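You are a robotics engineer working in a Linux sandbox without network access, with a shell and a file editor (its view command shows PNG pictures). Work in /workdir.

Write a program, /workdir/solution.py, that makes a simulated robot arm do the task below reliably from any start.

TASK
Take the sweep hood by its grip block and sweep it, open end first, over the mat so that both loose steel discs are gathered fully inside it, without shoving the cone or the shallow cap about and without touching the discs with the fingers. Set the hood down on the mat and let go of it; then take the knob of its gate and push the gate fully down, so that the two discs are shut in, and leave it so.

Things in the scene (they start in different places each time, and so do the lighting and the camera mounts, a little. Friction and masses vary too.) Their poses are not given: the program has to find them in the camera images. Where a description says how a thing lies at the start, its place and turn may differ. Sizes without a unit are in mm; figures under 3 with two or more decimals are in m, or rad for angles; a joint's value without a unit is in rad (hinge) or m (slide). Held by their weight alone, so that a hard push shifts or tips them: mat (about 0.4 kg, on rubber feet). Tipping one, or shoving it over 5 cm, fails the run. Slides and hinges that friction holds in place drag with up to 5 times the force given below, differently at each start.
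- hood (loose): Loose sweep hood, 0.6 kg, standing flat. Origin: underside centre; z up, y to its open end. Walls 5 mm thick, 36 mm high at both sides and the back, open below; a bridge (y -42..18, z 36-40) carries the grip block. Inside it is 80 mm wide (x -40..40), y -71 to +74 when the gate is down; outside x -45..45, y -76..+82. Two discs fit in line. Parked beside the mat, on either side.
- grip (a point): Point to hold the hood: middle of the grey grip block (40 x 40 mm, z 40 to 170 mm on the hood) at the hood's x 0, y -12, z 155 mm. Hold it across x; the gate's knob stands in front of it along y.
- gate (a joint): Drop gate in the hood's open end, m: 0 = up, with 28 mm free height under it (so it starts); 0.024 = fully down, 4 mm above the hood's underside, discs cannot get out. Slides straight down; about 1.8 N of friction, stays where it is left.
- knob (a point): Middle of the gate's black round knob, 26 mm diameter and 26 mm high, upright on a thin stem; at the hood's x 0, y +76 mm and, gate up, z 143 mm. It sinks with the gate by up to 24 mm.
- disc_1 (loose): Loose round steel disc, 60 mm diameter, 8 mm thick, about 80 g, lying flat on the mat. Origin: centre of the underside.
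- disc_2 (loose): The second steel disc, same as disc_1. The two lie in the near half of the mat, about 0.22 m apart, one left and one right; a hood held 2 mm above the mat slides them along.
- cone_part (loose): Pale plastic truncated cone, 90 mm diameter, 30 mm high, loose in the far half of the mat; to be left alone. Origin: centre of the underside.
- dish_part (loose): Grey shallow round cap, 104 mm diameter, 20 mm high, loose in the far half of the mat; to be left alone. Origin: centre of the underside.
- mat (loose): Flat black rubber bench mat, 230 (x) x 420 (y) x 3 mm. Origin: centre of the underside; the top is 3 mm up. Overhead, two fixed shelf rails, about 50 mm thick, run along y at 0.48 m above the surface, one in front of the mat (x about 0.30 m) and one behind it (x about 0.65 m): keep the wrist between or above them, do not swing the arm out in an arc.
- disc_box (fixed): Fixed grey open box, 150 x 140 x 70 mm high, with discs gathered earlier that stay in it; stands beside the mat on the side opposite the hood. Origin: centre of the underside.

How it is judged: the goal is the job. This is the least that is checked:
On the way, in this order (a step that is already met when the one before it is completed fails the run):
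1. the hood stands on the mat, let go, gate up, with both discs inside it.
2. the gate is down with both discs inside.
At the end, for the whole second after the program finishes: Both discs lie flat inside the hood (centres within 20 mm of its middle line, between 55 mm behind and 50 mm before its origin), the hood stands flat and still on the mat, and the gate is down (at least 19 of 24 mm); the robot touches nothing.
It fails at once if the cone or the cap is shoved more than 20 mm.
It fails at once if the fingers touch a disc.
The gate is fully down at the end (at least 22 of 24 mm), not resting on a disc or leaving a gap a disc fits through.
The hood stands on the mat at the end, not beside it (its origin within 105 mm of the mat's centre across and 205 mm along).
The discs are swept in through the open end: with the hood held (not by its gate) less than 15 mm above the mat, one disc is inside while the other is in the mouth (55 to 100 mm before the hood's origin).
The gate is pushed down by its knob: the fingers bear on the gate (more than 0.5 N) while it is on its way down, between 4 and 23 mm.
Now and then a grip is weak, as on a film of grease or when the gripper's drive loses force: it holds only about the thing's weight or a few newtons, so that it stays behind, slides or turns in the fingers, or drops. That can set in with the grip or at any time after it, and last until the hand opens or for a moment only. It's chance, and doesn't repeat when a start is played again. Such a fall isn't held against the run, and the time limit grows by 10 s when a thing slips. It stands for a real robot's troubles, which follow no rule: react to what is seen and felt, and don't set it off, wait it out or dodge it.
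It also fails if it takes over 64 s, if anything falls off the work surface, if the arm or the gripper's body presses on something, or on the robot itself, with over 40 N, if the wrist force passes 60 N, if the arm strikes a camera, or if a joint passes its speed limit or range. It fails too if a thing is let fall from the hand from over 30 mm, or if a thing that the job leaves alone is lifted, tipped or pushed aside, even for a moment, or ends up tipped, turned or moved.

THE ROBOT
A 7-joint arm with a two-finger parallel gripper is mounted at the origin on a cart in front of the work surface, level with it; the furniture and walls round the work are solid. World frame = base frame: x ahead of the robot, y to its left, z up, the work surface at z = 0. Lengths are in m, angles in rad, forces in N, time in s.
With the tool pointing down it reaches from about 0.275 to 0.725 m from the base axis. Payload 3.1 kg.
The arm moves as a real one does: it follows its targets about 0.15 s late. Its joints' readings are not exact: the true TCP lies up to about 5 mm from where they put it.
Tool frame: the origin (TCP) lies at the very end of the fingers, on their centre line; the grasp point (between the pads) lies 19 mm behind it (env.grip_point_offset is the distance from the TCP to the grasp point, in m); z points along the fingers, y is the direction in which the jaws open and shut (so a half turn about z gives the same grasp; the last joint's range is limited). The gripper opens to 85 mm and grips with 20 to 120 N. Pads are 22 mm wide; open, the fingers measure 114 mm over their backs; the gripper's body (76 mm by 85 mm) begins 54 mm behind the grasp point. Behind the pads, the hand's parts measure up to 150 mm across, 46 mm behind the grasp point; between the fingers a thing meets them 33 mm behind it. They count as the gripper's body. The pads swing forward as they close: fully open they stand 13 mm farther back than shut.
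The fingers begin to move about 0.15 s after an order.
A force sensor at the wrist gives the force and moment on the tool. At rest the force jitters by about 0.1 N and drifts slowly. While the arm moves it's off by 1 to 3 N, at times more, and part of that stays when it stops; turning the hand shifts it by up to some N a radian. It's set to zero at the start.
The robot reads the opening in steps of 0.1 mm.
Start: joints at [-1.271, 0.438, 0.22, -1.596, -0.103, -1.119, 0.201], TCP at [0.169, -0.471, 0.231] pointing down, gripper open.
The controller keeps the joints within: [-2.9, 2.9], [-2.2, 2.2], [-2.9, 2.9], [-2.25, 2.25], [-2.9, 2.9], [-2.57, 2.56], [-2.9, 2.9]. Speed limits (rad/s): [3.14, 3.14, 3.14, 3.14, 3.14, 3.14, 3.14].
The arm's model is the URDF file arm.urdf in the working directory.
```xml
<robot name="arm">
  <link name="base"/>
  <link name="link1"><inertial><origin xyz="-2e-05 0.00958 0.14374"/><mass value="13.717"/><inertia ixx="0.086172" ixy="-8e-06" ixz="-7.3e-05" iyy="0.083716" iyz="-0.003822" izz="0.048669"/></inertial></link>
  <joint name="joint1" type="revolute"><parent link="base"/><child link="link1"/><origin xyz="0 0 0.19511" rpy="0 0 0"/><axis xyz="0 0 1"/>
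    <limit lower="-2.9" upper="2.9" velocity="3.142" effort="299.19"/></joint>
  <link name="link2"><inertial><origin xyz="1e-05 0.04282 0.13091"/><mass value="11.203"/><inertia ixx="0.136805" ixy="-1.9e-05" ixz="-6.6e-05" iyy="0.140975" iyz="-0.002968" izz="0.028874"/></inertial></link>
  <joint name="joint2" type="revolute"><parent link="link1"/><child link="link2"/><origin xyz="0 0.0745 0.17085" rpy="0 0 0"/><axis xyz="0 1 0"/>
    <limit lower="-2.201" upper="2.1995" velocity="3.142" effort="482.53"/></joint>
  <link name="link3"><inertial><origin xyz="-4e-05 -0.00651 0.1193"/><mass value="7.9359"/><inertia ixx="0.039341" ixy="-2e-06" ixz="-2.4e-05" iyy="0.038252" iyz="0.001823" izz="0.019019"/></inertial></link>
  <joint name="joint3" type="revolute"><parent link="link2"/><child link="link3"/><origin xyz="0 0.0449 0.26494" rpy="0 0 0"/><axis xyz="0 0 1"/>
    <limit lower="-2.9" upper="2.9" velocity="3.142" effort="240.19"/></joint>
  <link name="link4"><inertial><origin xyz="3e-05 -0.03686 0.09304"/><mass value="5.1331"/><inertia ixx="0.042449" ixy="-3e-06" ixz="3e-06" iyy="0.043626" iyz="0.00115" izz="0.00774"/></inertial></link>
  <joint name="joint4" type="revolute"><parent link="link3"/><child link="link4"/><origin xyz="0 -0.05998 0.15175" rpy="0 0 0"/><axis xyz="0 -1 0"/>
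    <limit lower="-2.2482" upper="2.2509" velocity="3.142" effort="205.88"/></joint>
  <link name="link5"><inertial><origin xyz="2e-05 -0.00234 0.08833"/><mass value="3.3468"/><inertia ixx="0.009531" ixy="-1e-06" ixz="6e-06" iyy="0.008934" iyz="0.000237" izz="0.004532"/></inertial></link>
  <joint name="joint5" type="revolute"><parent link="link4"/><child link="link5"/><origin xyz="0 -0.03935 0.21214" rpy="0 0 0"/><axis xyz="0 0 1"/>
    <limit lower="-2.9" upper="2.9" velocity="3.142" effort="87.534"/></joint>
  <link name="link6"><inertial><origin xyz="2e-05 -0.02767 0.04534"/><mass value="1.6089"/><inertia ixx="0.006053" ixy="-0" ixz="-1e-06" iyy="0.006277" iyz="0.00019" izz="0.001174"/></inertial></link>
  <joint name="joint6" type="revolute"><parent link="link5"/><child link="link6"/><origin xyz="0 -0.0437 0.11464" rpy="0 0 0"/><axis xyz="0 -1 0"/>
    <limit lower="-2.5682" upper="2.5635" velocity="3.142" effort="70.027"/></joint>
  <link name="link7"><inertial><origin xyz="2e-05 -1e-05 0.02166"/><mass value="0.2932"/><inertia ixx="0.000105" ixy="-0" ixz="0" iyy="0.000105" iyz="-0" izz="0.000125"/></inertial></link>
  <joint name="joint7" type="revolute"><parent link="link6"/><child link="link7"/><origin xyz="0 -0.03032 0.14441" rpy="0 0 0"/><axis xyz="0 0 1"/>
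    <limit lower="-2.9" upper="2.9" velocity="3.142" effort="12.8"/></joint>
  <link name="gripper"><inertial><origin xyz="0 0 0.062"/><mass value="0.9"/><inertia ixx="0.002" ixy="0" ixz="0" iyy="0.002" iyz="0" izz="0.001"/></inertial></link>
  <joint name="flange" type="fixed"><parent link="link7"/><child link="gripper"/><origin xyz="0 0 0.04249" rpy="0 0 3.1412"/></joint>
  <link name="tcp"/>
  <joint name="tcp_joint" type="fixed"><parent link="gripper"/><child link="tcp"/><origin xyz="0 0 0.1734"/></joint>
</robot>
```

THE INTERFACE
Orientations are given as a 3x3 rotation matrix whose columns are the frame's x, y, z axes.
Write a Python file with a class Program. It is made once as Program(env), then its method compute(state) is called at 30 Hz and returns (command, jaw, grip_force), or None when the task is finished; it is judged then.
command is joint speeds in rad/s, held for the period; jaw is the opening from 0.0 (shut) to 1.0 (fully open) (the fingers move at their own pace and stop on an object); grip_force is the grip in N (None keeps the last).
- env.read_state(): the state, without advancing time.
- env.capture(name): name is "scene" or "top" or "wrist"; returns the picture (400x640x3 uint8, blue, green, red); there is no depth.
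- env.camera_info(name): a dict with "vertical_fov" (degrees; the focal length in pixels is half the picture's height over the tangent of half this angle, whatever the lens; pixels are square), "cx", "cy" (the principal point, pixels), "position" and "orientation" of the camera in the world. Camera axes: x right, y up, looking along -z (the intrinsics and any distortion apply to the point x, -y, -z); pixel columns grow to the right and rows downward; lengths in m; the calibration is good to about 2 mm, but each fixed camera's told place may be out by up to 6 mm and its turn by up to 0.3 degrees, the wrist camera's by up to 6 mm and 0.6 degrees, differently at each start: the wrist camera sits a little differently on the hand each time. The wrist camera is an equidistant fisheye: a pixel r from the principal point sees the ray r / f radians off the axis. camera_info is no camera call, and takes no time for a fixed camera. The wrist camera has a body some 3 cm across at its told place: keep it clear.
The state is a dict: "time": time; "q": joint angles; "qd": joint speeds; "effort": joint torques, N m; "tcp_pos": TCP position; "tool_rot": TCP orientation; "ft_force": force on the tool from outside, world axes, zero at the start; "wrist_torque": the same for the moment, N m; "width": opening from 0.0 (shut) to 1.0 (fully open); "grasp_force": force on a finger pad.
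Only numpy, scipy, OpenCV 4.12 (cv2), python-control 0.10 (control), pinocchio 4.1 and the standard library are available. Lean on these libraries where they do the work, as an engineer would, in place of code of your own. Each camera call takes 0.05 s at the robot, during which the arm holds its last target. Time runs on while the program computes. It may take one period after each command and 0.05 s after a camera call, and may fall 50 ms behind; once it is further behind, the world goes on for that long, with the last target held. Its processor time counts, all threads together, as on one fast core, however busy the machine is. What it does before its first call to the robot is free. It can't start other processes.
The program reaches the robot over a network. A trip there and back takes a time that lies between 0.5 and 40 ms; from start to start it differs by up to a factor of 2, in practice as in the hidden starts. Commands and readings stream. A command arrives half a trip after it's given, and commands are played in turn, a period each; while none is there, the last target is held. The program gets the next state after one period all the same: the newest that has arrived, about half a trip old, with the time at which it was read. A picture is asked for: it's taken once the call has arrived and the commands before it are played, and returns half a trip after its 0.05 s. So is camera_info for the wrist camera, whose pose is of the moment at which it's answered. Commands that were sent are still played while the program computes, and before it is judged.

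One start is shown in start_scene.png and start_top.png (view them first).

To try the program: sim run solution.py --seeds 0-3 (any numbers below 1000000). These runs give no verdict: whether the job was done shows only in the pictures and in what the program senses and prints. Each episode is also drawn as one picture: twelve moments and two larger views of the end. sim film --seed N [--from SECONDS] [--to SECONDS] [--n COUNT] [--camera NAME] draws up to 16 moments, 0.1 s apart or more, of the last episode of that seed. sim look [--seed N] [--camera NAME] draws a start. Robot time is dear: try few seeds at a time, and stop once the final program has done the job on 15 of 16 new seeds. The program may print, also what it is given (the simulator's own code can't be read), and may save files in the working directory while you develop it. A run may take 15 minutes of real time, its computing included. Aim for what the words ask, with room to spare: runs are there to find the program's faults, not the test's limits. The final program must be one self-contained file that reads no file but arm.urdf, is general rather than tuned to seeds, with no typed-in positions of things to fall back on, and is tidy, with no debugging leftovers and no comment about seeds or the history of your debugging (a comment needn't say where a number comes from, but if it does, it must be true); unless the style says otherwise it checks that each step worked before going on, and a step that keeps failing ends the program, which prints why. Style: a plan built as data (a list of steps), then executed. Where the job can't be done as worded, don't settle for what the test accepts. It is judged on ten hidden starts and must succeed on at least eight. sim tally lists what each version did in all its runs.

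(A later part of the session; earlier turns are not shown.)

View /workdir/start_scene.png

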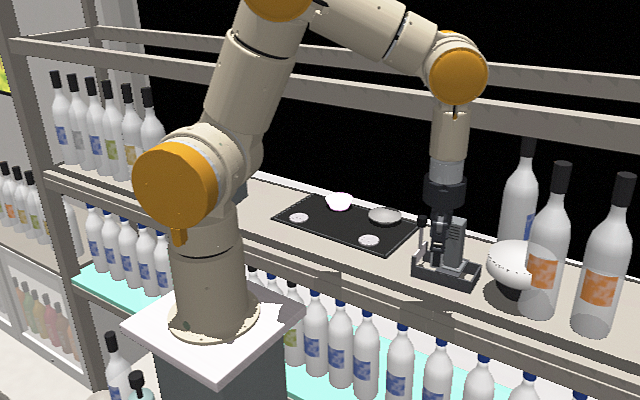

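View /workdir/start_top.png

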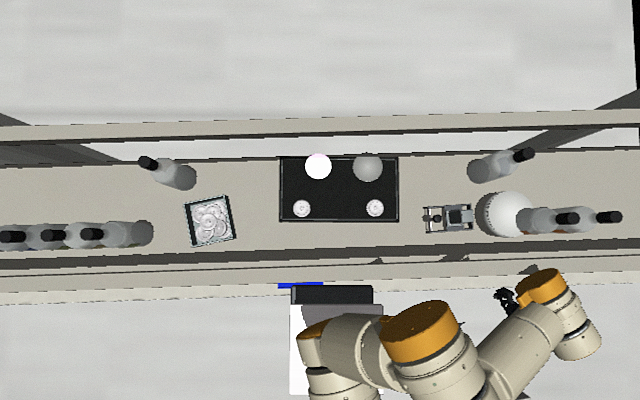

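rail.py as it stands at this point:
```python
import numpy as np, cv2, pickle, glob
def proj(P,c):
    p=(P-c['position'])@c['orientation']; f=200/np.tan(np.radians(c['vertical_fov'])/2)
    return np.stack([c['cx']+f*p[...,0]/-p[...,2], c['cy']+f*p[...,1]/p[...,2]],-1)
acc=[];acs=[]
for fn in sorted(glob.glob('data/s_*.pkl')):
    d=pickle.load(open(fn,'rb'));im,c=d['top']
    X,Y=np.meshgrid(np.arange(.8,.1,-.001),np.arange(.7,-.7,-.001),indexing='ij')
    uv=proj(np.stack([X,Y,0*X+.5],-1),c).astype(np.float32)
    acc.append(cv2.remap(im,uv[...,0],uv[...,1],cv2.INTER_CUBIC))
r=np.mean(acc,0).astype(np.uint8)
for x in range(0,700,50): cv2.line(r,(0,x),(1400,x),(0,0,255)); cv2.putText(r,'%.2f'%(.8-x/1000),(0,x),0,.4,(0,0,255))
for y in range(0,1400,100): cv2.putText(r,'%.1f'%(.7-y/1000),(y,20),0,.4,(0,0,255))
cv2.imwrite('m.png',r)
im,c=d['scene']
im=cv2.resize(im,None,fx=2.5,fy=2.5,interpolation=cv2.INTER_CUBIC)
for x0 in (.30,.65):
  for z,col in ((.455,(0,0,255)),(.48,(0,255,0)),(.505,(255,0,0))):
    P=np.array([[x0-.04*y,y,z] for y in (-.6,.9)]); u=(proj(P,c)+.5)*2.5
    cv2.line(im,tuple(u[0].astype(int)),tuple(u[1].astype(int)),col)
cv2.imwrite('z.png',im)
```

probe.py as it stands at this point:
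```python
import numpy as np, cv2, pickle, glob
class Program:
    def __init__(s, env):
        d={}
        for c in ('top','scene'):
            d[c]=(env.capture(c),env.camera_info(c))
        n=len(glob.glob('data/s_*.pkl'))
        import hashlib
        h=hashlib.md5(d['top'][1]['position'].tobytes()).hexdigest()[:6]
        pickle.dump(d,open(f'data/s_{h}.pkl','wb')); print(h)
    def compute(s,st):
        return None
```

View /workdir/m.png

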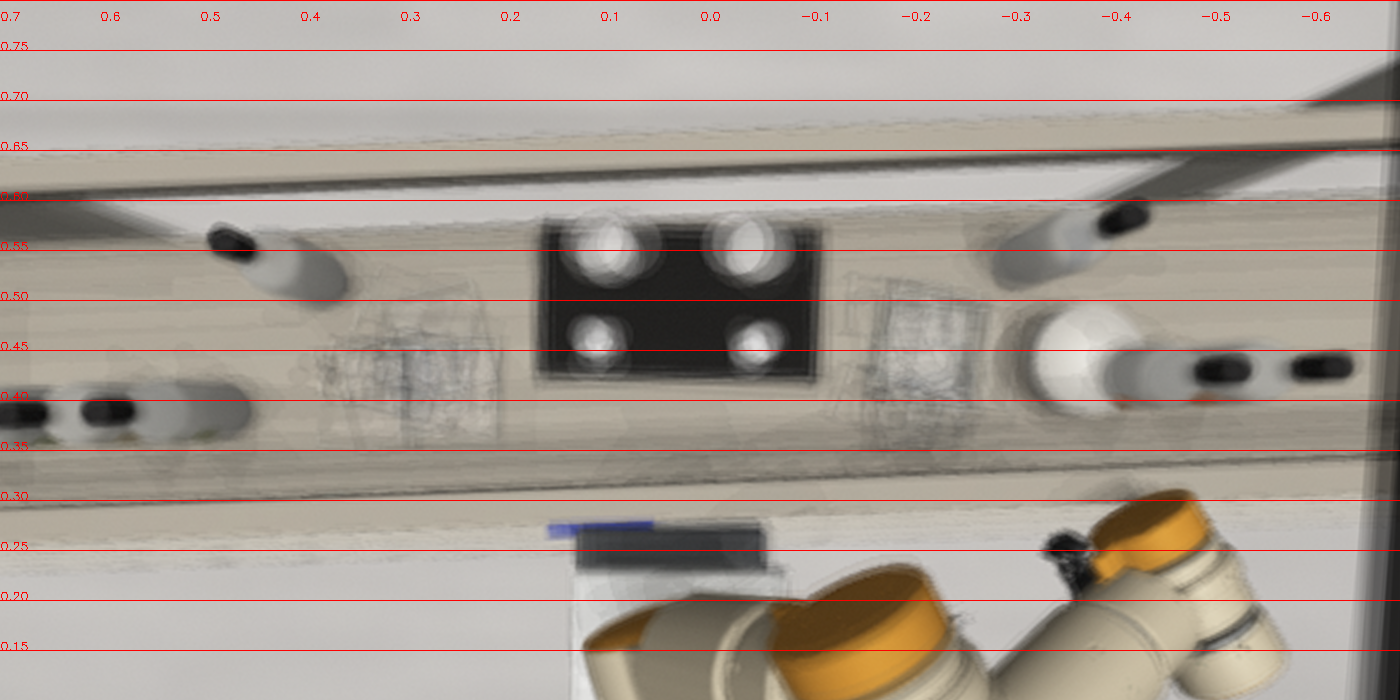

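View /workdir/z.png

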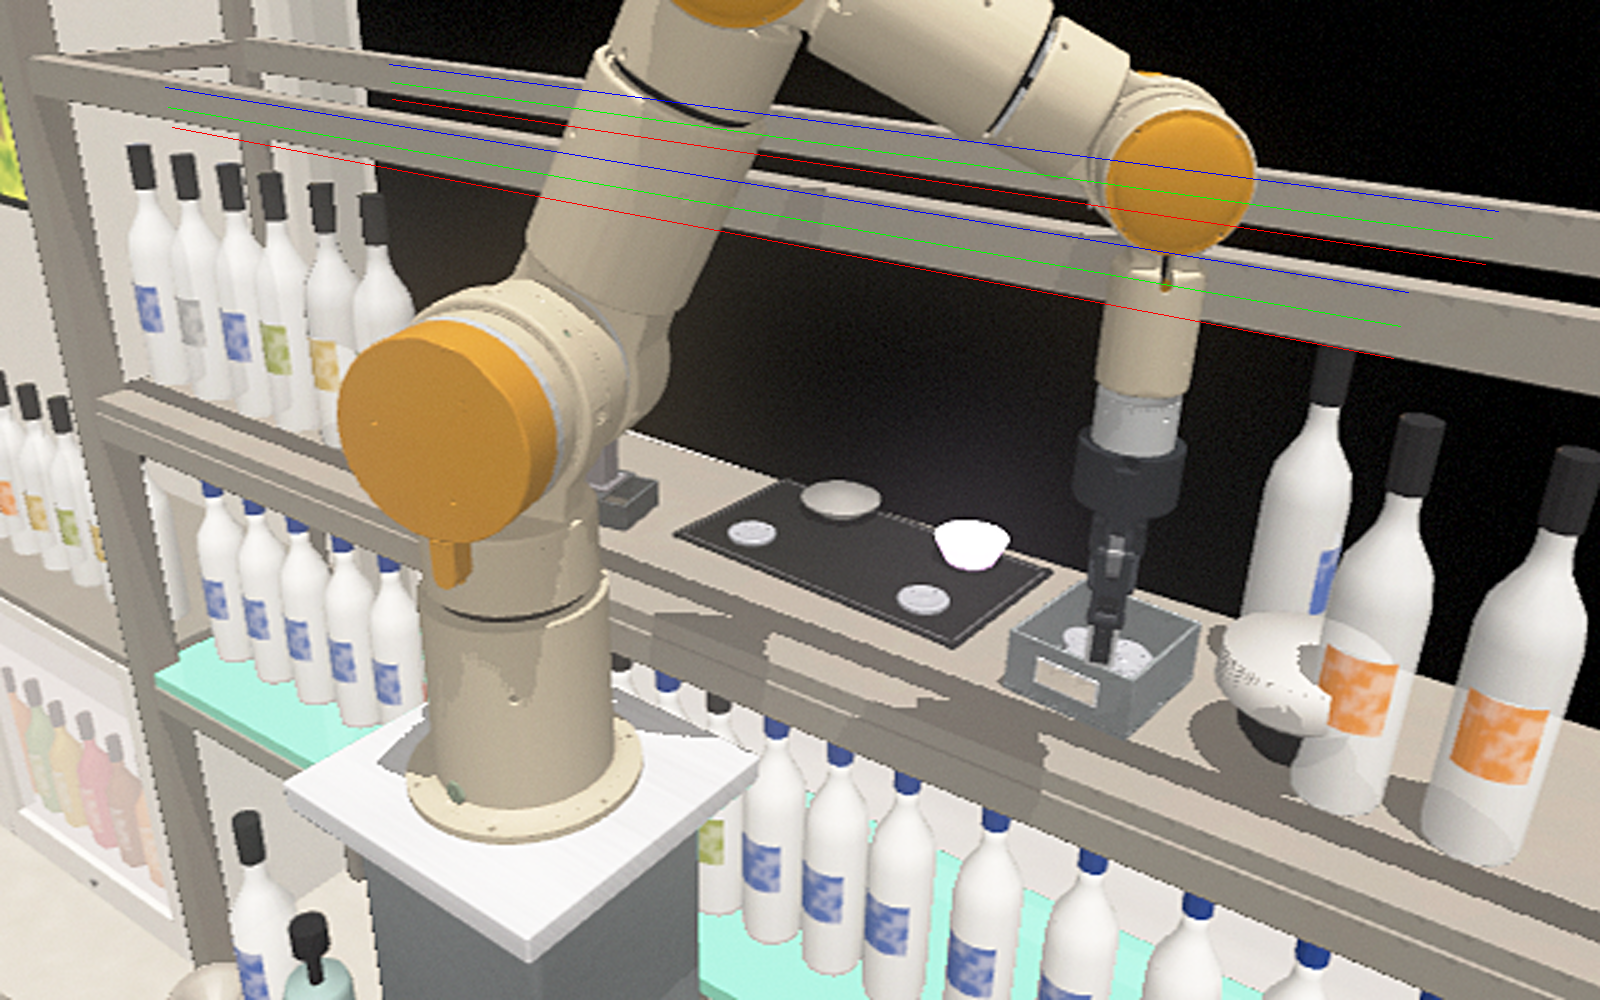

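```bash
cd /workdir; cat > arm.py <<'E'
import numpy as np, cv2, pickle, glob, pinocchio as pin
def proj(P,c):
    p=(P-c['position'])@c['orientation']; f=200/np.tan(np.radians(c['vertical_fov'])/2)
    return np.stack([c['cx']+f*p[...,0]/-p[...,2], c['cy']+f*p[...,1]/p[...,2]],-1), f/-p[...,2]
m=pin.buildModelFromUrdf('arm.urdf');D=m.createData()
q=np.array([-1.2706,  0.4453,  0.2206, -1.6017, -0.1017, -1.1194,  0.2013])
pin.framesForwardKinematics(m,D,q)
cyl=[(2,(0,.045,.08),(0,.045,.265),.078),(3,(0,0,0),(0,0,.15),.07),(4,(0,.13,0),(0,-.1,0),.066),(4,(0,-.039,.0),(0,-.039,.212),.054),(5,(0,0,0),(0,0,.115),.047),
(6,(0,.11,0),(0,-.075,0),.048),(6,(0,-.03,0),(0,-.03,.144),.035),(7,(0,0,0),(0,0,.1),.04)]
d=pickle.load(open('data/s_dded3d.pkl','rb'))
o=[]
for n,(x0,y0,w,h) in (('top',(290,240,350,160)),('scene',(190,0,350,260))):
    im,c=d[n];S=4
    im=cv2.resize(im,None,fx=S,fy=S,interpolation=cv2.INTER_CUBIC)
    for j,a,b,r in cyl:
        a=np.array(a);b=np.array(b);ax=(b-a)/np.linalg.norm(b-a);u=np.array([1.,0,0]);v=np.cross(ax,u)
        for e in (a,b):
            t=np.linspace(0,6.283,40)[:,None];P=(e+r*(np.cos(t)*u+np.sin(t)*v))@D.oMi[j].rotation.T+D.oMi[j].translation
            cv2.polylines(im,[((proj(P,c)[0]+.5)*S).astype(np.int32)],1,(0,0,255) if j%2 else (255,0,0))
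    o.append(im[y0*S:(y0+h)*S,x0*S:(x0+w)*S])
cv2.imwrite('m.png',np.vstack(o))
E
python3 arm.py
```

View /workdir/m.png

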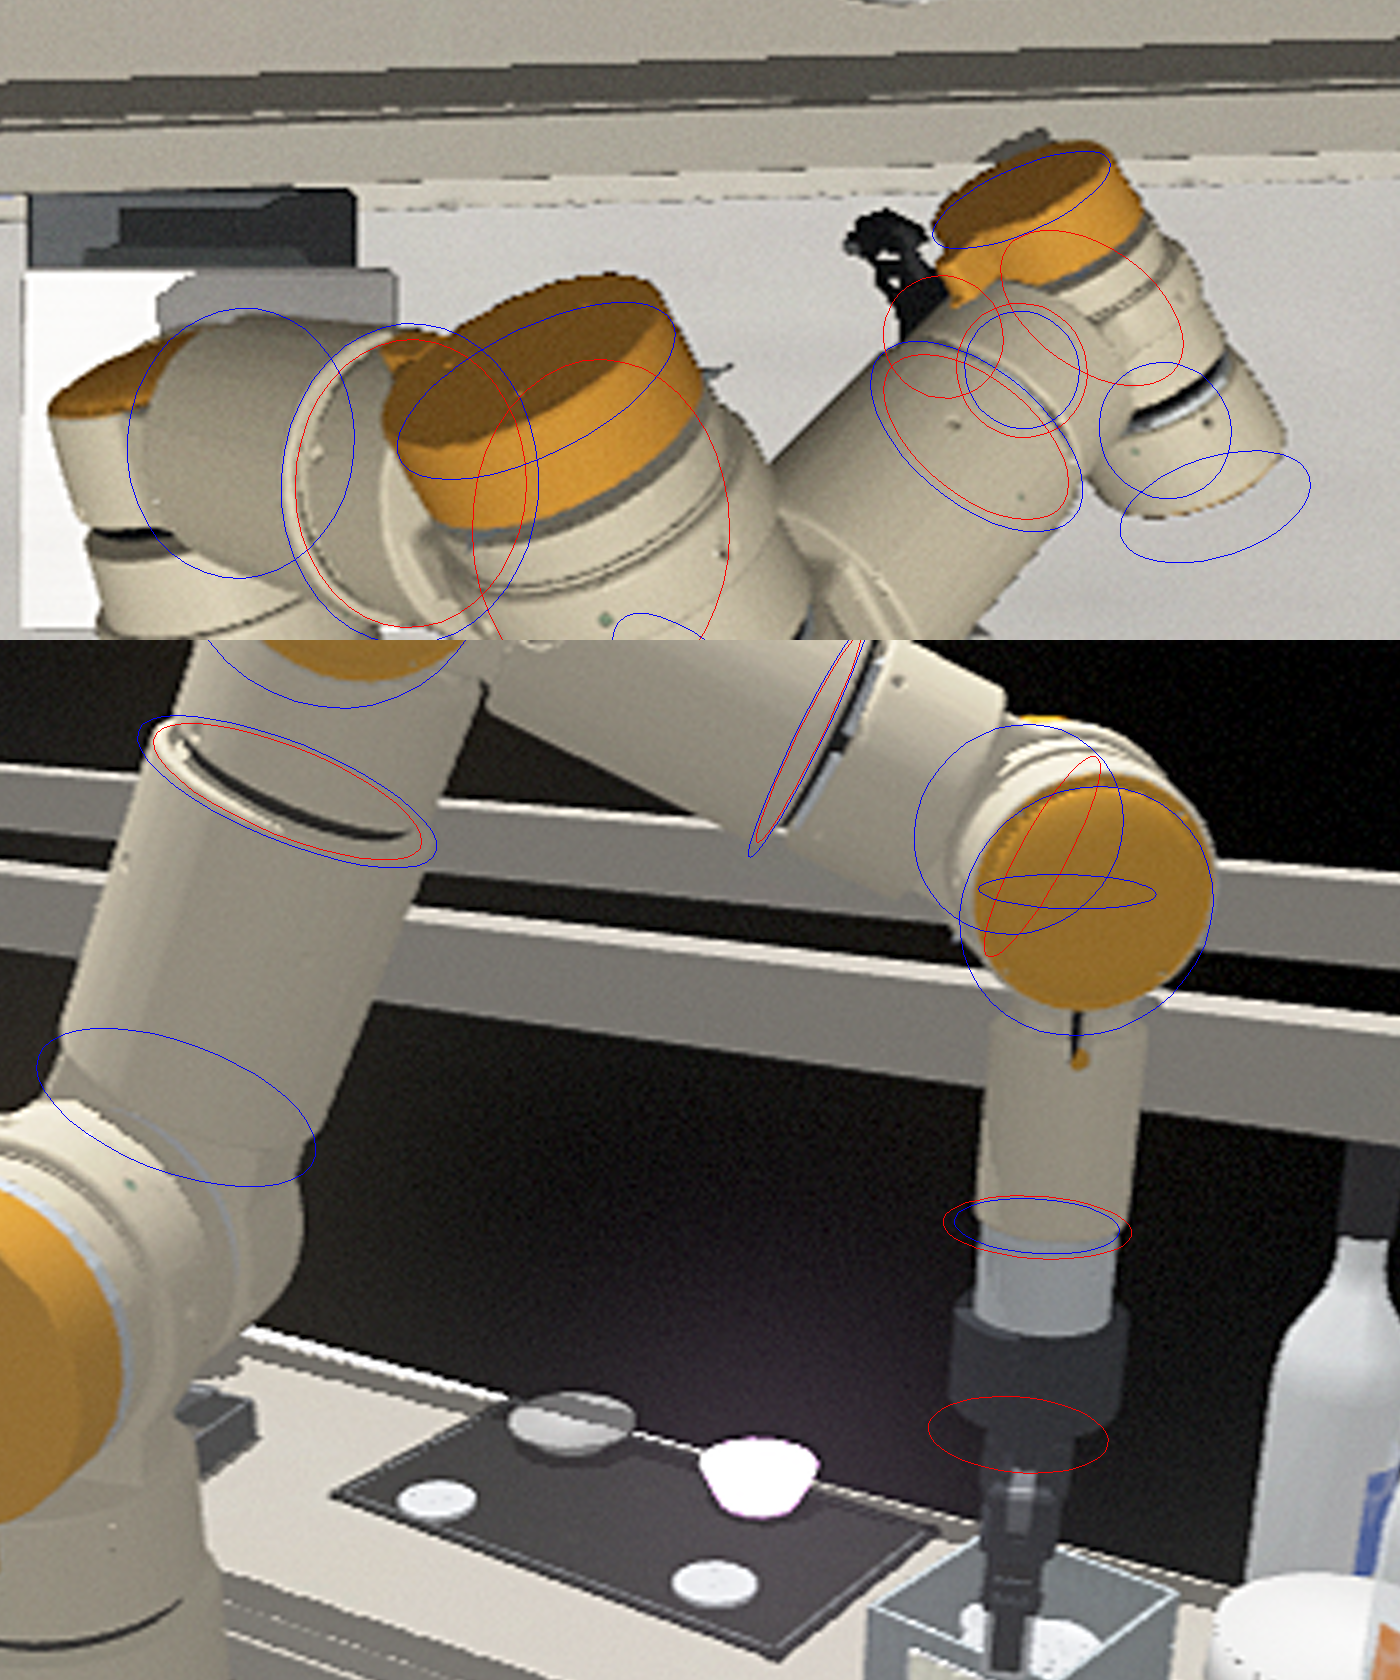

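```bash
cd /workdir; cat > clr.py <<'E'
import numpy as np, pinocchio as pin
from scipy.spatial.transform import Rotation as Ro
m=pin.buildModelFromUrdf('arm.urdf');D=m.createData();T=m.getFrameId('tcp')
cyl=[(2,(0,.045,.08),(0,.045,.265),.074),(3,(0,0,0),(0,0,.15),.07),(4,(0,-.039,.0),(0,-.039,.212),.052),(5,(0,0,0),(0,0,.115),.046),
(6,(0,.11,0),(0,-.063,0),.047),(6,(0,-.03,0),(0,-.03,.144),.034),(7,(0,0,0),(0,0,.1),.04)]
pts=[]
for j,a,b,r in cyl:
    a=np.array(a);b=np.array(b);ax=(b-a)/np.linalg.norm(b-a);u=np.array([1.,0,0]);v=np.cross(ax,u)
    t=np.linspace(0,6.283,24)[:,None]
    pts.append(np.vstack([a+(b-a)*s+r*(np.cos(t)*u+np.sin(t)*v) for s in np.linspace(0,1,15)]))
def clear(q):
    pin.forwardKinematics(m,D,q);o=[]
    for (j,*_),p in zip(cyl,pts):
        P=p@D.oMi[j].rotation.T+D.oMi[j].translation
        x=P[:,0]+.036*P[:,1];d=9
        for x0 in (.298,.65):
            a=np.abs(x-x0)-.02;b=np.abs(P[:,2]-.48)-.03
            d=min(d,(np.hypot(np.maximum(a,0),np.maximum(b,0))+np.minimum(np.maximum(a,b),0)).min())
        o.append(d)
    return np.array(o)
def ik(p,R,q3,q):
    q=q.copy();q[2]=q3
    for i in range(60):
        pin.framesForwardKinematics(m,D,q);M=D.oMf[T]
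        e=np.r_[p-M.translation,pin.log3(R@M.rotation.T)]
        if abs(e).max()<1e-5: return q
        J=pin.computeFrameJacobian(m,D,q,T,pin.LOCAL_WORLD_ALIGNED);J[:,2]=0
        d=J.T@np.linalg.solve(J@J.T+1e-4*np.eye(6),e);q+=d*min(1,.3/abs(d).max())
def Rz(y,t=0):return Ro.from_euler('z',y).as_matrix()@np.diag([1.,-1,-1])@Ro.from_euler('y',t).as_matrix()
if __name__=='__main__':
  np.set_printoptions(precision=2,suppress=True,linewidth=200)
  q3s=np.arange(-1.2,1.21,.2);print(q3s)
  for z in (.14,):
   for x,y in [(.39,-.32),(.39,-.43),(.42,-.35),(.48,-.35),(.55,-.33),(.55,-.43),(.48,-.2),(.48,0),(.48,.2),(.39,.32),(.39,.43),(.42,.4),(.48,.35),(.54,.32),(.54,.43)]:
    r=[]
    for q3 in q3s:
        q=ik(np.array([x,y,z]),Rz(np.pi/2),q3,np.array([np.arctan2(y,x)-q3*.7,.5,0,-1.6,0,-1.1,0]))
        if q is None: r.append('   --  ');continue
        c=clear(q);r.append('%4d(%d)'%(c.min()*1000,c.argmin()))
        if abs(q3)<.01:q0=q
    print(x,y,z,' '.join(r),q0)
E
python3 clr.py
```

```text
[-1.2 -1.  -0.8 -0.6 -0.4 -0.2 -0.   0.2  0.4  0.6  0.8  1.   1.2]
0.39 -0.32 0.14  -18(1)  -16(1)  -19(1)  -18(1)    0(1)    3(4)    3(4)    3(4)    4(4)    1(3)   -4(3)   -7(3)  -14(3) [-0.58  0.63 -0.   -1.61 -0.   -0.9  -2.15]
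0.39 -0.43 0.14  -19(1)  -18(1)  -16(1)  -18(1)  -19(1)   -9(0)    0(4)    0(4)    0(4)   -2(3)   -8(3)  -13(3)  -19(3) [-0.74  0.78 -0.   -1.3   0.   -1.05 -2.31]
0.42 -0.35 0.14  -16(1)  -19(1)  -19(1)  -19(1)  -15(1)   -2(0)   14(0)   19(2)   14(2)   11(3)    4(3)   -1(3)   -6(3) [-0.6   0.71 -0.   -1.45 -0.   -0.98 -2.17]
0.48 -0.35 0.14  -19(1)  -19(1)  -19(1)  -18(1)  -18(0)  -15(1)   -6(0)    7(0)   19(0)   22(2)   14(2)    5(2)   -3(2) [-0.54  0.81 -0.   -1.24 -0.   -1.09 -2.11]
0.55 -0.33 0.14  -19(1)  -19(4)  -19(1)  -19(1)  -18(1)  -18(4)  -18(1)  -12(1)   -4(0)    4(0)   13(0)    9(2)   -4(2) [-0.46  0.93 -0.   -1.    0.   -1.21 -2.03]
0.55 -0.43 0.14  -18(4)  -19(4)  -19(0)  -19(4)  -19(1)  -19(1)  -18(1)  -18(1)  -19(1)  -15(1)  -10(2)  -19(2)  -18(2) [-0.59  1.11 -0.   -0.62 -0.   -1.41 -2.16]
0.48 -0.2 0.14  -18(1)  -18(1)  -19(1)  -15(1)    5(1)   23(0)   34(0)   43(0)   40(2)   34(2)   29(2)   22(2)   14(2) [-0.29  0.66 -0.   -1.55 -0.   -0.93 -1.86]
0.48 0 0.14  -16(1)  -19(1)    9(1)   43(1)   46(2)   46(2)   43(2)   39(2)   36(2)   34(2)   32(2)   30(2)   27(2) [ 0.11  0.58 -0.   -1.7   0.   -0.86 -1.46]
0.48 0.2 0.14  -17(2)   -1(2)    9(2)   18(2)   24(2)   26(2)   27(2)   27(2)   28(2)   28(2)   28(2)   25(4)   22(4) [ 0.5   0.66 -0.   -1.55  0.   -0.93 -1.07]
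0.39 0.32 0.14  -18(3)  -18(3)  -17(3)  -16(3)  -18(4)  -18(4)  -19(3)  -19(3)  -19(3)  -19(3)  -19(4)  -19(3)  -19(3) [ 0.79  0.63 -0.   -1.61  0.   -0.9  -0.78]
0.39 0.43 0.14  -19(3)  -19(3)  -19(3)  -19(4)  -19(4)  -19(3)  -19(3)  -19(3)  -19(3)  -19(4)  -19(3)  -19(4)  -19(3) [ 0.93  0.78 -0.   -1.3  -0.   -1.05 -0.64]
0.42 0.4 0.14  -19(3)  -19(3)  -18(3)  -14(3)  -11(3)  -10(3)  -17(4)  -19(4)  -16(4)  -18(4)  -19(4)  -18(4)  -19(4) [ 0.85  0.78 -0.   -1.31  0.   -1.05 -0.72]
0.48 0.35 0.14  -17(2)  -19(2)  -10(2)   -2(2)    1(2)    7(2)   12(2)   15(2)   18(2)   21(2)   24(2)   26(4)   26(4) [ 0.72  0.81 -0.   -1.24 -0.   -1.09 -0.85]
0.54 0.32 0.14  -17(2)  -18(2)   -8(2)    1(2)   10(2)   19(2)   21(4)   21(4)   22(4)   23(4)   25(4)   28(4)   13(1) [ 0.62  0.89 -0.   -1.08 -0.   -1.17 -0.95]
0.54 0.43 0.14  -19(2)  -19(2)  -18(2)  -19(2)  -19(2)  -16(2)  -11(2)   -2(2)    2(2)    6(2)    9(2)    9(1)   -5(1) [ 0.75  1.08 -0.   -0.68 -0.   -1.38 -0.82]
```

```bash
cd /workdir; cat > clr2.py <<'E'
from clr import *
np.set_printoptions(precision=2,suppress=True,linewidth=200)
lim=np.array([2.9,2.2,2.9,2.25,2.9,2.56,9])
def best(x,y,yaw,flip,tilts,z=.158):
    b=(-1,)
    for t in tilts:
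        R=Rz(np.pi/2+yaw,t);p=np.array([x,y,z])+R[:,2]*.015
        for q3 in np.arange(-1.2,1.21,.2):
            q=ik(p,R,q3,np.array([np.arctan2(y,x)-q3*.7,.5,0,-1.6,np.pi*flip,-1.1*(1-2*flip),0]))
            if q is None: continue
            q=(q+np.pi)%(2*np.pi)-np.pi
            if (abs(q)>lim-.03).any():continue
            c=clear(q)
            if c.min()>b[0]:b=(c.min(),c.argmin(),q3,t,q)
    return '%4d(%d) q3 %4.1f t %5.2f |'%(b[0]*1000,*b[1:4]) if len(b)>1 else 'none'
for x,y in [(.39,-.31),(.39,-.43),(.48,-.35),(.55,-.33),(.53,-.38),(.48,-.25),(.48,-.15),(.48,0),(.48,.15),(.48,.27),(.41,.32),(.41,.42),(.45,.45),(.48,.35),(.54,.32),(.53,.41)]:
  for yaw in (-.3,0,.3):
    print(x,y,'%4.1f'%yaw,*[best(x,y,yaw,f,T) for f in (0,1) for T in ([0],np.arange(-.45,.46,.15))])
E
time python3 clr2.py
```

```text
0.39 -0.31 -0.3    5(4) q3  0.4 t  0.00 |   20(2) q3 -0.2 t -0.15 |  -18(4) q3 -0.8 t  0.00 |   18(3) q3  0.2 t -0.45 |
0.39 -0.31  0.0    5(4) q3  0.4 t  0.00 |    7(4) q3 -0.0 t -0.15 |  -18(4) q3 -0.8 t  0.00 |    1(3) q3  1.0 t -0.45 |
0.39 -0.31  0.3    5(4) q3  0.4 t  0.00 |   17(4) q3  0.4 t  0.15 |  -18(4) q3 -0.8 t  0.00 |  -16(4) q3  1.2 t -0.30 |
0.39 -0.43 -0.3    0(4) q3 -0.0 t  0.00 |    9(2) q3 -0.0 t -0.15 |  -18(4) q3  0.4 t  0.00 |    2(3) q3 -0.0 t -0.45 |
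0.39 -0.43  0.0    0(4) q3 -0.0 t  0.00 |    1(3) q3  0.2 t -0.15 |  -18(4) q3  0.4 t  0.00 |  -13(3) q3  0.8 t -0.45 |
0.39 -0.43  0.3    0(4) q3 -0.0 t  0.00 |    0(0) q3  0.2 t  0.15 |  -18(4) q3  0.4 t  0.00 |  -18(3) q3 -0.4 t -0.30 |
0.48 -0.35 -0.3   24(2) q3  0.6 t  0.00 |   24(2) q3  0.6 t -0.00 |   -2(2) q3  0.4 t  0.00 |   20(2) q3  0.6 t -0.30 |
0.48 -0.35  0.0   24(2) q3  0.6 t  0.00 |   26(2) q3  0.4 t -0.15 |   -2(2) q3  0.4 t  0.00 |   26(2) q3  0.4 t -0.45 |
0.48 -0.35  0.3   24(2) q3  0.6 t  0.00 |   24(2) q3  0.6 t -0.00 |   -2(2) q3  0.4 t  0.00 |   13(3) q3  0.4 t -0.45 |
0.55 -0.33 -0.3   13(0) q3  0.8 t  0.00 |   13(0) q3  0.8 t -0.00 |    0(2) q3  0.6 t  0.00 |    1(2) q3  0.8 t -0.15 |
0.55 -0.33  0.0   13(0) q3  0.8 t  0.00 |   20(2) q3  0.8 t -0.30 |    0(2) q3  0.6 t  0.00 |   12(0) q3  0.8 t -0.30 |
0.55 -0.33  0.3   13(0) q3  0.8 t  0.00 |   23(0) q3  0.4 t -0.30 |    0(2) q3  0.6 t  0.00 |   26(0) q3  0.6 t -0.45 |
0.53 -0.38 -0.3   10(2) q3  0.8 t  0.00 |   14(2) q3  0.8 t -0.15 |   -3(0) q3  0.4 t  0.00 |    3(2) q3  0.6 t -0.15 |
0.53 -0.38  0.0   10(2) q3  0.8 t  0.00 |   19(2) q3  0.6 t -0.30 |   -3(0) q3  0.4 t  0.00 |   14(2) q3  0.8 t -0.45 |
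0.53 -0.38  0.3   10(2) q3  0.8 t  0.00 |   20(2) q3  0.4 t -0.30 |   -3(0) q3  0.4 t  0.00 |   20(2) q3  0.4 t -0.45 |
0.48 -0.25 -0.3   39(0) q3  0.4 t  0.00 |   39(0) q3  0.4 t -0.00 |   11(2) q3  0.4 t  0.00 |   31(2) q3  0.8 t -0.30 |
0.48 -0.25  0.0   39(0) q3  0.4 t  0.00 |   39(0) q3  0.4 t -0.00 |   11(2) q3  0.4 t  0.00 |   39(0) q3  0.4 t -0.45 |
0.48 -0.25  0.3   39(0) q3  0.4 t  0.00 |   39(0) q3  0.4 t -0.00 |   11(2) q3  0.4 t  0.00 |   26(2) q3  0.2 t -0.45 |
0.48 -0.15 -0.3   49(0) q3 -0.0 t  0.00 |   49(0) q3 -0.0 t -0.00 |   25(2) q3  0.6 t  0.00 |   42(0) q3  0.4 t -0.15 |
0.48 -0.15  0.0   49(0) q3 -0.0 t  0.00 |   49(0) q3 -0.0 t -0.00 |   25(2) q3  0.6 t  0.00 |   50(0) q3 -0.0 t -0.45 |
0.48 -0.15  0.3   49(0) q3 -0.0 t  0.00 |   49(0) q3 -0.0 t -0.00 |   25(2) q3  0.6 t  0.00 |   37(2) q3  0.6 t -0.45 |
0.48 0 -0.3   48(2) q3 -0.4 t  0.00 |   53(2) q3 -0.4 t  0.15 |   45(2) q3  0.8 t  0.00 |   59(0) q3  0.2 t -0.15 |
0.48 0  0.0   48(2) q3 -0.4 t  0.00 |   56(2) q3 -0.2 t  0.15 |   45(2) q3  0.8 t  0.00 |   59(4) q3  0.2 t -0.30 |
0.48 0  0.3   48(2) q3 -0.4 t  0.00 |   58(2) q3 -0.0 t  0.15 |   45(2) q3  0.8 t  0.00 |   55(2) q3  0.8 t -0.30 |
0.48 0.15 -0.3   33(2) q3 -0.2 t  0.00 |   41(2) q3 -0.4 t  0.30 |   43(4) q3  0.6 t  0.00 |   47(2) q3  0.8 t  0.15 |
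0.48 0.15  0.0   33(2) q3 -0.2 t  0.00 |   54(4) q3 -0.2 t  0.45 |   43(4) q3  0.6 t  0.00 |   46(4) q3  0.2 t -0.15 |
0.48 0.15  0.3   33(2) q3 -0.2 t  0.00 |   60(2) q3 -0.0 t  0.30 |   43(4) q3  0.6 t  0.00 |   58(2) q3  0.2 t -0.15 |
0.48 0.27 -0.3   27(4) q3  0.8 t  0.00 |   37(0) q3  1.2 t -0.15 |   39(2) q3 -0.4 t  0.00 |   47(4) q3  0.6 t  0.15 |
0.48 0.27  0.0   27(4) q3  0.8 t  0.00 |   46(2) q3  0.2 t  0.45 |   39(2) q3 -0.4 t  0.00 |   39(2) q3 -0.4 t -0.00 |
0.48 0.27  0.3   27(4) q3  0.8 t  0.00 |   53(2) q3  0.4 t  0.30 |   39(2) q3 -0.4 t  0.00 |   43(2) q3 -0.2 t  0.15 |
0.41 0.32 -0.3   -6(3) q3 -0.4 t  0.00 |    6(4) q3  1.2 t -0.45 |   49(4) q3  0.8 t  0.00 |   49(4) q3  0.8 t -0.15 |
0.41 0.32  0.0   -6(3) q3 -0.4 t  0.00 |   17(3) q3 -0.2 t  0.45 |   49(4) q3  0.8 t  0.00 |   49(2) q3  0.8 t -0.15 |
0.41 0.32  0.3   -6(3) q3 -0.4 t  0.00 |   30(2) q3  0.4 t  0.45 |   49(4) q3  0.8 t  0.00 |   49(2) q3  0.8 t  0.15 |
0.41 0.42 -0.3  -13(3) q3 -0.4 t  0.00 |   -5(2) q3  1.2 t -0.30 |   40(2) q3  0.8 t  0.00 |   40(2) q3  0.8 t -0.00 |
0.41 0.42  0.0  -13(3) q3 -0.4 t  0.00 |    5(3) q3 -0.2 t  0.45 |   40(2) q3  0.8 t  0.00 |   45(2) q3  0.8 t  0.15 |
0.41 0.42  0.3  -13(3) q3 -0.4 t  0.00 |   21(2) q3  0.6 t  0.45 |   40(2) q3  0.8 t  0.00 |   46(1) q3  0.8 t  0.15 |
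0.45 0.45 -0.3    2(4) q3  1.2 t  0.00 |    2(4) q3  1.2 t -0.00 |   30(2) q3  0.4 t  0.00 |   44(2) q3  0.8 t  0.30 |
0.45 0.45  0.0    2(4) q3  1.2 t  0.00 |   13(2) q3  0.4 t  0.45 |   30(2) q3  0.4 t  0.00 |   32(4) q3  0.6 t  0.15 |
0.45 0.45  0.3    2(4) q3  1.2 t  0.00 |   37(2) q3  1.0 t  0.45 |   30(2) q3  0.4 t  0.00 |   30(2) q3  0.2 t  0.45 |
0.48 0.35 -0.3   26(4) q3  1.2 t  0.00 |   29(2) q3  1.0 t -0.15 |   33(2) q3 -0.4 t  0.00 |   43(0) q3  0.8 t  0.30 |
0.48 0.35  0.0   26(4) q3  1.2 t  0.00 |   38(2) q3  0.2 t  0.45 |   33(2) q3 -0.4 t  0.00 |   36(2) q3 -0.2 t  0.15 |
0.48 0.35  0.3   26(4) q3  1.2 t  0.00 |   48(2) q3  1.0 t  0.30 |   33(2) q3 -0.4 t  0.00 |   42(2) q3 -0.0 t  0.30 |
0.54 0.32 -0.3   28(4) q3  1.0 t  0.00 |   44(2) q3  0.4 t  0.30 |   14(1) q3 -0.6 t  0.00 |   43(2) q3 -0.0 t  0.30 |
0.54 0.32  0.0   28(4) q3  1.0 t  0.00 |   35(4) q3 -0.2 t  0.45 |   14(1) q3 -0.6 t  0.00 |   34(4) q3 -0.0 t  0.30 |
0.54 0.32  0.3   28(4) q3  1.0 t  0.00 |   32(2) q3  0.8 t -0.15 |   14(1) q3 -0.6 t  0.00 |   16(4) q3 -0.4 t  0.15 |
0.53 0.41 -0.3   24(2) q3  0.8 t  0.00 |   38(2) q3  1.0 t  0.15 |    8(4) q3 -0.6 t  0.00 |   38(2) q3 -0.0 t  0.30 |
0.53 0.41  0.0   24(2) q3  0.8 t  0.00 |   37(4) q3 -0.0 t  0.45 |    8(4) q3 -0.6 t  0.00 |   34(1) q3  0.2 t  0.45 |
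0.53 0.41  0.3   24(2) q3  0.8 t  0.00 |   24(2) q3  0.8 t -0.00 |    8(4) q3 -0.6 t  0.00 |    8(4) q3 -0.6 t -0.00 |

real	0m4.784s
user	0m5.307s
sys	0m0.054s
```

```bash
cd /workdir; cat > rail2.py <<'E'
import numpy as np, cv2, pickle, glob
from rail import proj
A=[];B=[];C=[]
for fn in sorted(glob.glob('data/s_*.pkl')):
    d=pickle.load(open(fn,'rb'))
    def w(n,P):
        im,c=d[n];uv=proj(P,c).astype(np.float32);return cv2.remap(im,uv[...,0],uv[...,1],cv2.INTER_CUBIC)
    X,Y=np.meshgrid(.35-np.arange(300)/3000,np.arange(.7,-.7,-.001),indexing='ij')
    A.append(w('top',np.stack([X-.036*Y,Y,0*X+.51],-1)))
    C.append(w('top',np.stack([X+.35-.036*Y,Y,0*X+.51],-1)))
    B.append(w('scene',np.stack([.28-.036*Y,Y,X+.19],-1)))
o=[]
for a,t in ((A,.35),(C,.7),(B,.54)):
    r=np.mean(a,0); r=np.clip((r-r.mean())*2+128,0,255).astype(np.uint8)
    for x in range(0,300,30):
        for y in range(0,1400,200):cv2.line(r,(y,x),(y+40,x),(0,0,255))
        cv2.putText(r,'%.2f'%(t-x/3000),(0,x),0,.4,(0,0,255))
    o.append(r)
cv2.imwrite('m.png',np.vstack(o))
E
python3 rail2.py
```

View /workdir/m.png

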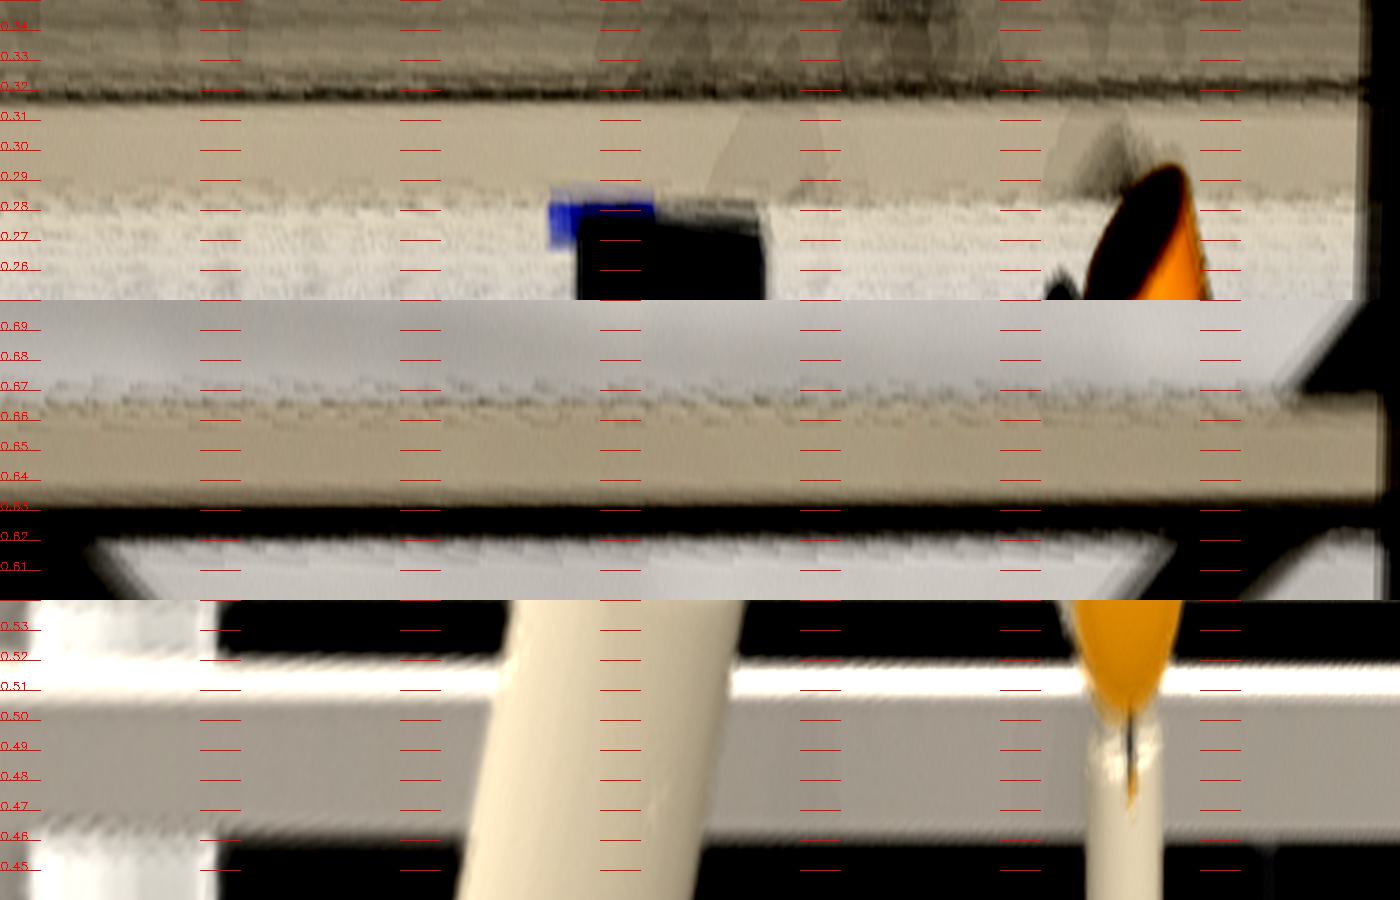

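```bash
cd /workdir; sed -i 's/for x0 in (.298,.65)/for x0 in (.300,.649)/; s/a=np.abs(x-x0)-.02;b=np.abs(P\[:,2\]-.48)-.03/a=np.abs(x-x0)-.0165;b=np.abs(P[:,2]-.4845)-.024/' clr.py; cat > clr3.py <<'E'
from clr import *
np.set_printoptions(precision=2,suppress=True,linewidth=220)
lim=np.array([2.9,2.2,2.9,2.25,2.9,2.56,9])
q3s=np.arange(-.8,1.41,.2);print(q3s)
def row(x,y,z,yaw,flip,t=0):
    R=Rz(np.pi/2+yaw,t);p=np.array([x,y,z]);r=[]
    for q3 in q3s:
        q=ik(p,R,q3,np.array([np.arctan2(y,x)-q3*.7,.5,0,-1.6,np.pi*flip,-1.1*(1-2*flip),0]))
        if q is None: r.append('      --      ');continue
        q=(q+np.pi)%(2*np.pi)-np.pi;c=clear(q)
        r.append('%3d%s%4.1f %4.1f '%(c.min()*1000,'!' if (abs(q)>lim-.03).any() else ' ',q[4],q[6]))
    print('%.2f %5.2f %.2f %4.1f %d'%(x,y,z,t,flip),'|'.join(r))
for x,y in [(.39,-.31),(.39,-.43),(.55,-.33),(.52,-.38),(.48,-.27),(.48,.1)]: row(x,y,.143,0,0)
for t in (0,.2):row(.49,.19,.108,0,0,t)
print()
for f in (0,1):
  for x,y in [(.41,.32),(.41,.42),(.45,.45),(.48,.4),(.54,.41)]: row(x,y,.143,0,f)
  for x,y in [(.48,.3),(.48,.1),(.48,-.1)]: row(x,y,.143,np.pi,f)
  for t in (0,.2):row(.49,-.19,.108,np.pi,f,t)
  print()
E
python3 clr3.py
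```

```text
[-0.8 -0.6 -0.4 -0.2 -0.   0.2  0.4  0.6  0.8  1.   1.2  1.4]
0.39 -0.31 0.14  0.0 0 -15  0.7 -2.7 |-11  0.5 -2.5 |  6  0.3 -2.4 |  5  0.2 -2.3 |  5 -0.0 -2.1 |  5 -0.1 -2.0 |  6 -0.2 -1.9 |  3 -0.3 -1.8 |  0 -0.4 -1.7 | -6 -0.5 -1.6 | -8 -0.5 -1.5 |-15 -0.6 -1.4 
0.39 -0.43 0.14  0.0 0 -15  0.8 -2.7 |-15  0.6 -2.6 |-16  0.4 -2.5 | -6  0.2 -2.4 |  1  0.0 -2.3 |  0 -0.2 -2.2 |  0 -0.3 -2.1 |  0 -0.4 -2.0 | -5 -0.5 -1.9 |-10 -0.6 -1.8 |-15 -0.7 -1.7 |-16 -0.8 -1.6 
0.55 -0.33 0.14  0.0 0 -14  0.8 -2.3 |-15  0.6 -2.3 |-14  0.4 -2.2 |-16  0.2 -2.1 |-16  0.0 -2.0 | -8 -0.2 -1.9 |  1 -0.3 -1.8 | 10 -0.4 -1.7 | 19 -0.6 -1.6 | 13 -0.7 -1.5 | -1 -0.8 -1.4 |-15 -0.9 -1.3 
0.52 -0.38 0.14  0.0 0 -14  0.8 -2.4 |-15  0.6 -2.4 |-14  0.4 -2.3 |-15  0.2 -2.2 |-16 -0.0 -2.1 | -8 -0.2 -2.0 |  1 -0.3 -1.9 | 13 -0.4 -1.8 | 15 -0.6 -1.7 |  3 -0.7 -1.6 | -8 -0.8 -1.5 |-14 -0.9 -1.4 
0.48 -0.27 0.14  0.0 0 -13  0.8 -2.4 |-15  0.5 -2.3 | -8  0.4 -2.2 |  7  0.2 -2.1 | 20  0.0 -2.0 | 32 -0.1 -1.9 | 41 -0.3 -1.8 | 35 -0.4 -1.7 | 27 -0.5 -1.5 | 19 -0.6 -1.4 | 10 -0.6 -1.3 |  0 -0.7 -1.2 
0.48  0.10 0.14  0.0 0  29  0.7 -1.8 | 36  0.5 -1.7 | 40  0.3 -1.5 | 40  0.2 -1.4 | 39 -0.0 -1.3 | 38 -0.1 -1.1 | 36 -0.2 -1.0 | 36 -0.3 -0.9 | 35 -0.4 -0.8 | 32 -0.5 -0.7 | 27 -0.5 -0.6 | 22 -0.6 -0.5 
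0.49  0.19 0.11  0.0 0  -2  0.8 -1.6 |  7  0.6 -1.5 | 14  0.4 -1.4 | 19  0.2 -1.2 | 20  0.0 -1.1 | 22 -0.2 -1.0 | 22 -0.3 -0.8 | 22 -0.4 -0.7 | 23 -0.5 -0.6 | 24 -0.6 -0.5 | 25 -0.7 -0.4 | 27 -0.8 -0.2 
0.49  0.19 0.11  0.2 0  15  1.0 -1.9 | 25  0.8 -1.8 | 31  0.6 -1.7 | 34  0.4 -1.5 | 35  0.3 -1.4 | 35  0.1 -1.3 | 33 -0.0 -1.1 | 32 -0.2 -1.0 | 29 -0.3 -0.9 | 27 -0.4 -0.7 | 24 -0.6 -0.6 | 21 -0.7 -0.4 

0.41  0.32 0.14  0.0 0 -10  0.7 -1.3 | -6  0.5 -1.2 | -5  0.3 -1.1 |-12  0.2 -0.9 |-14  0.0 -0.8 |-15 -0.1 -0.7 |-15 -0.3 -0.6 |-15 -0.4 -0.5 |-15 -0.4 -0.4 |-16 -0.5 -0.3 |-16 -0.6 -0.2 |-13 -0.7 -0.0 
0.41  0.42 0.14  0.0 0 -14  0.8 -1.1 |-15  0.6 -1.0 |-12  0.4 -0.9 |-16  0.2 -0.8 |-15 -0.0 -0.7 |-13 -0.2 -0.6 |-14 -0.3 -0.5 |-15 -0.4 -0.4 |-15 -0.5 -0.2 |-13 -0.6 -0.1 |-15 -0.7 -0.0 |-15 -0.8  0.1 
0.45  0.45 0.14  0.0 0 -14  0.8 -1.0 |-14  0.6 -1.0 |-11  0.4 -0.9 | -7  0.2 -0.8 | -5 -0.0 -0.7 | -1 -0.2 -0.6 |  0 -0.3 -0.5 |  2 -0.4 -0.4 |  1 -0.6 -0.3 |  2 -0.7 -0.2 |  4 -0.8 -0.1 |  5 -0.9 -0.0 
0.48  0.40 0.14  0.0 0 -14  0.8 -1.1 | -9  0.6 -1.1 | -2  0.4 -1.0 |  2  0.2 -0.9 |  7 -0.0 -0.8 | 12 -0.2 -0.7 | 16 -0.3 -0.6 | 20 -0.4 -0.5 | 24 -0.5 -0.4 | 27 -0.6 -0.3 | 30 -0.8 -0.2 |  5 -0.9 -0.1 
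0.54  0.41 0.14  0.0 0 -15  0.8 -1.1 |-14  0.6 -1.0 |-12  0.4 -1.0 | -4  0.2 -0.9 |  0 -0.0 -0.8 |  9 -0.2 -0.8 | 14 -0.3 -0.7 | 19 -0.5 -0.6 | 22 -0.6 -0.5 | 20 -0.7 -0.4 |  0 -0.8 -0.3 |-13 -1.0 -0.2 
0.48  0.30 0.14  0.0 0  -1  0.8  1.8 |  6  0.6  1.9 | 14  0.4  2.0 | 18  0.2  2.1 | 21 -0.0  2.2 | 24 -0.1  2.3 | 25 -0.3  2.4 | 27 -0.4  2.6 | 28 -0.5  2.7 | 26 -0.6  2.8 | 26 -0.7  2.9 | 27 -0.8  3.0 
0.48  0.10 0.14  0.0 0  29  0.7  1.4 | 36  0.5  1.5 | 40  0.3  1.6 | 40  0.2  1.8 | 39 -0.0  1.9 | 38 -0.1  2.0 | 36 -0.2  2.1 | 36 -0.3  2.2 | 35 -0.4  2.3 | 32 -0.5  2.4 | 27 -0.5  2.5 | 22 -0.6  2.6 
0.48 -0.10 0.14  0.0 0 -12  0.7  0.9 | 17  0.5  1.1 | 43  0.3  1.2 | 55  0.2  1.3 | 52 -0.0  1.5 | 48 -0.1  1.6 | 43 -0.2  1.7 | 39 -0.3  1.8 | 35 -0.4  1.9 | 31 -0.5  2.0 | 26 -0.5  2.1 | 20 -0.6  2.2 
0.49 -0.19 0.11  0.0 0 -15  0.8  0.8 |-15  0.6  0.9 | -2  0.4  1.0 | 13  0.2  1.2 | 26 -0.0  1.3 | 36 -0.2  1.4 | 31 -0.3  1.6 | 23 -0.4  1.7 | 16 -0.5  1.8 |  8 -0.6  1.9 |  0 -0.7  2.0 | -9 -0.8  2.2 
0.49 -0.19 0.11  0.2 0 -14  0.7  1.0 |-12  0.4  1.1 | 10  0.2  1.3 | 30 -0.1  1.5 | 29 -0.3  1.7 | 23 -0.5  1.8 | 17 -0.6  1.9 | 12 -0.7  2.1 |  7 -0.8  2.2 |  1 -0.9  2.2 | -4 -0.9  2.3 |-11 -1.0  2.4 

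0.41  0.32 0.14  0.0 1   3 -2.4  1.5 | 12 -2.6  1.7 | 21 -2.8  1.8 | 24!-3.0  1.9 | 31! 3.1  2.1 | 38! 3.0  2.2 | 44! 2.9  2.3 | 49  2.8  2.4 | 50  2.6  2.5 | 49  2.5  2.6 | 26  2.4  2.7 |  0  2.3  2.8 
0.41  0.42 0.14  0.0 1  -4 -2.4  1.7 |  3 -2.6  1.9 | 13 -2.8  2.0 | 20!-3.0  2.1 | 27!-3.1  2.2 | 33! 3.0  2.3 | 38  2.8  2.4 | 41  2.7  2.5 | 43  2.6  2.6 | 29  2.5  2.7 |  2  2.3  2.8 |-15  2.2  2.9 
0.45  0.45 0.14  0.0 1  -2 -2.4  1.8 |  8 -2.6  1.9 | 15 -2.8  2.0 | 22!-3.0  2.1 | 27!-3.1  2.2 | 31! 3.0  2.3 | 31  2.8  2.4 | 28  2.7  2.5 | 23  2.5  2.6 |  4  2.4  2.7 |-12  2.3  2.7 |-16  2.1  2.8 
0.48  0.40 0.14  0.0 1   6 -2.4  1.7 | 19 -2.6  1.8 | 27 -2.8  1.9 | 34!-3.0  2.0 | 28!-3.1  2.1 | 19! 3.0  2.2 | 11  2.8  2.3 |  4  2.7  2.4 |  0  2.6  2.5 | -4  2.4  2.6 |-12  2.3  2.7 |-12  2.1  2.7 
0.54  0.41 0.14  0.0 1   0 -2.4  1.7 |  0 -2.6  1.8 | -8 -2.8  1.9 |-14!-3.0  2.0 |-16!-3.1  2.1 |-15! 3.0  2.2 |-15  2.8  2.2 |-15  2.7  2.3 |-14  2.5  2.4 |-16  2.4  2.4 |-15  2.2  2.5 |-15  2.0  2.5 
0.48  0.30 0.14  0.0 1  18 -2.4 -1.7 | 30 -2.6 -1.5 | 39 -2.8 -1.4 | 47!-3.0 -1.3 | 48!-3.1 -1.2 | 36! 3.0 -1.1 | 25  2.9 -1.0 | 16  2.7 -0.8 |  8  2.6 -0.7 |  2  2.5 -0.6 | -1  2.4 -0.5 |-15  2.2 -0.5 
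0.48  0.10 0.14  0.0 1  25 -2.4 -2.1 | 32 -2.6 -2.0 | 40 -2.8 -1.8 | 46!-3.0 -1.7 | 50!-3.1 -1.6 | 54! 3.0 -1.4 | 57! 2.9 -1.3 | 58  2.8 -1.2 | 45  2.7 -1.1 | 34  2.6 -1.0 | 23  2.5 -0.9 | 12  2.3 -0.7 
0.48 -0.10 0.14  0.0 1  10 -2.4 -2.5 | 23 -2.6 -2.4 | 31 -2.8 -2.2 | 32!-3.0 -2.1 | 33!-3.1 -2.0 | 33! 3.0 -1.8 | 34! 2.9 -1.7 | 34  2.8 -1.6 | 32  2.7 -1.5 | 28  2.6 -1.4 | 19  2.5 -1.3 |  2  2.3 -1.1 
0.49 -0.19 0.11  0.0 1 -15 -2.3 -2.7 | -8 -2.5 -2.6 |  5 -2.8 -2.4 | 12!-3.0 -2.3 | 11!-3.1 -2.1 | 10! 3.0 -2.0 |  8  2.8 -1.9 |  5  2.7 -1.7 |  0  2.6 -1.6 | -7  2.4 -1.5 |-15  2.3 -1.4 |-12  2.2 -1.3 
0.49 -0.19 0.11  0.2 1 -15 -2.5 -2.5 |  2 -2.7 -2.3 | 16!-3.0 -2.1 | 23! 3.1 -2.0 | 28! 2.9 -1.8 | 28  2.7 -1.7 | 27  2.6 -1.6 | 24  2.5 -1.5 | 18  2.4 -1.4 | 11  2.3 -1.3 | -2  2.2 -1.2 |-15  2.1 -1.1
```

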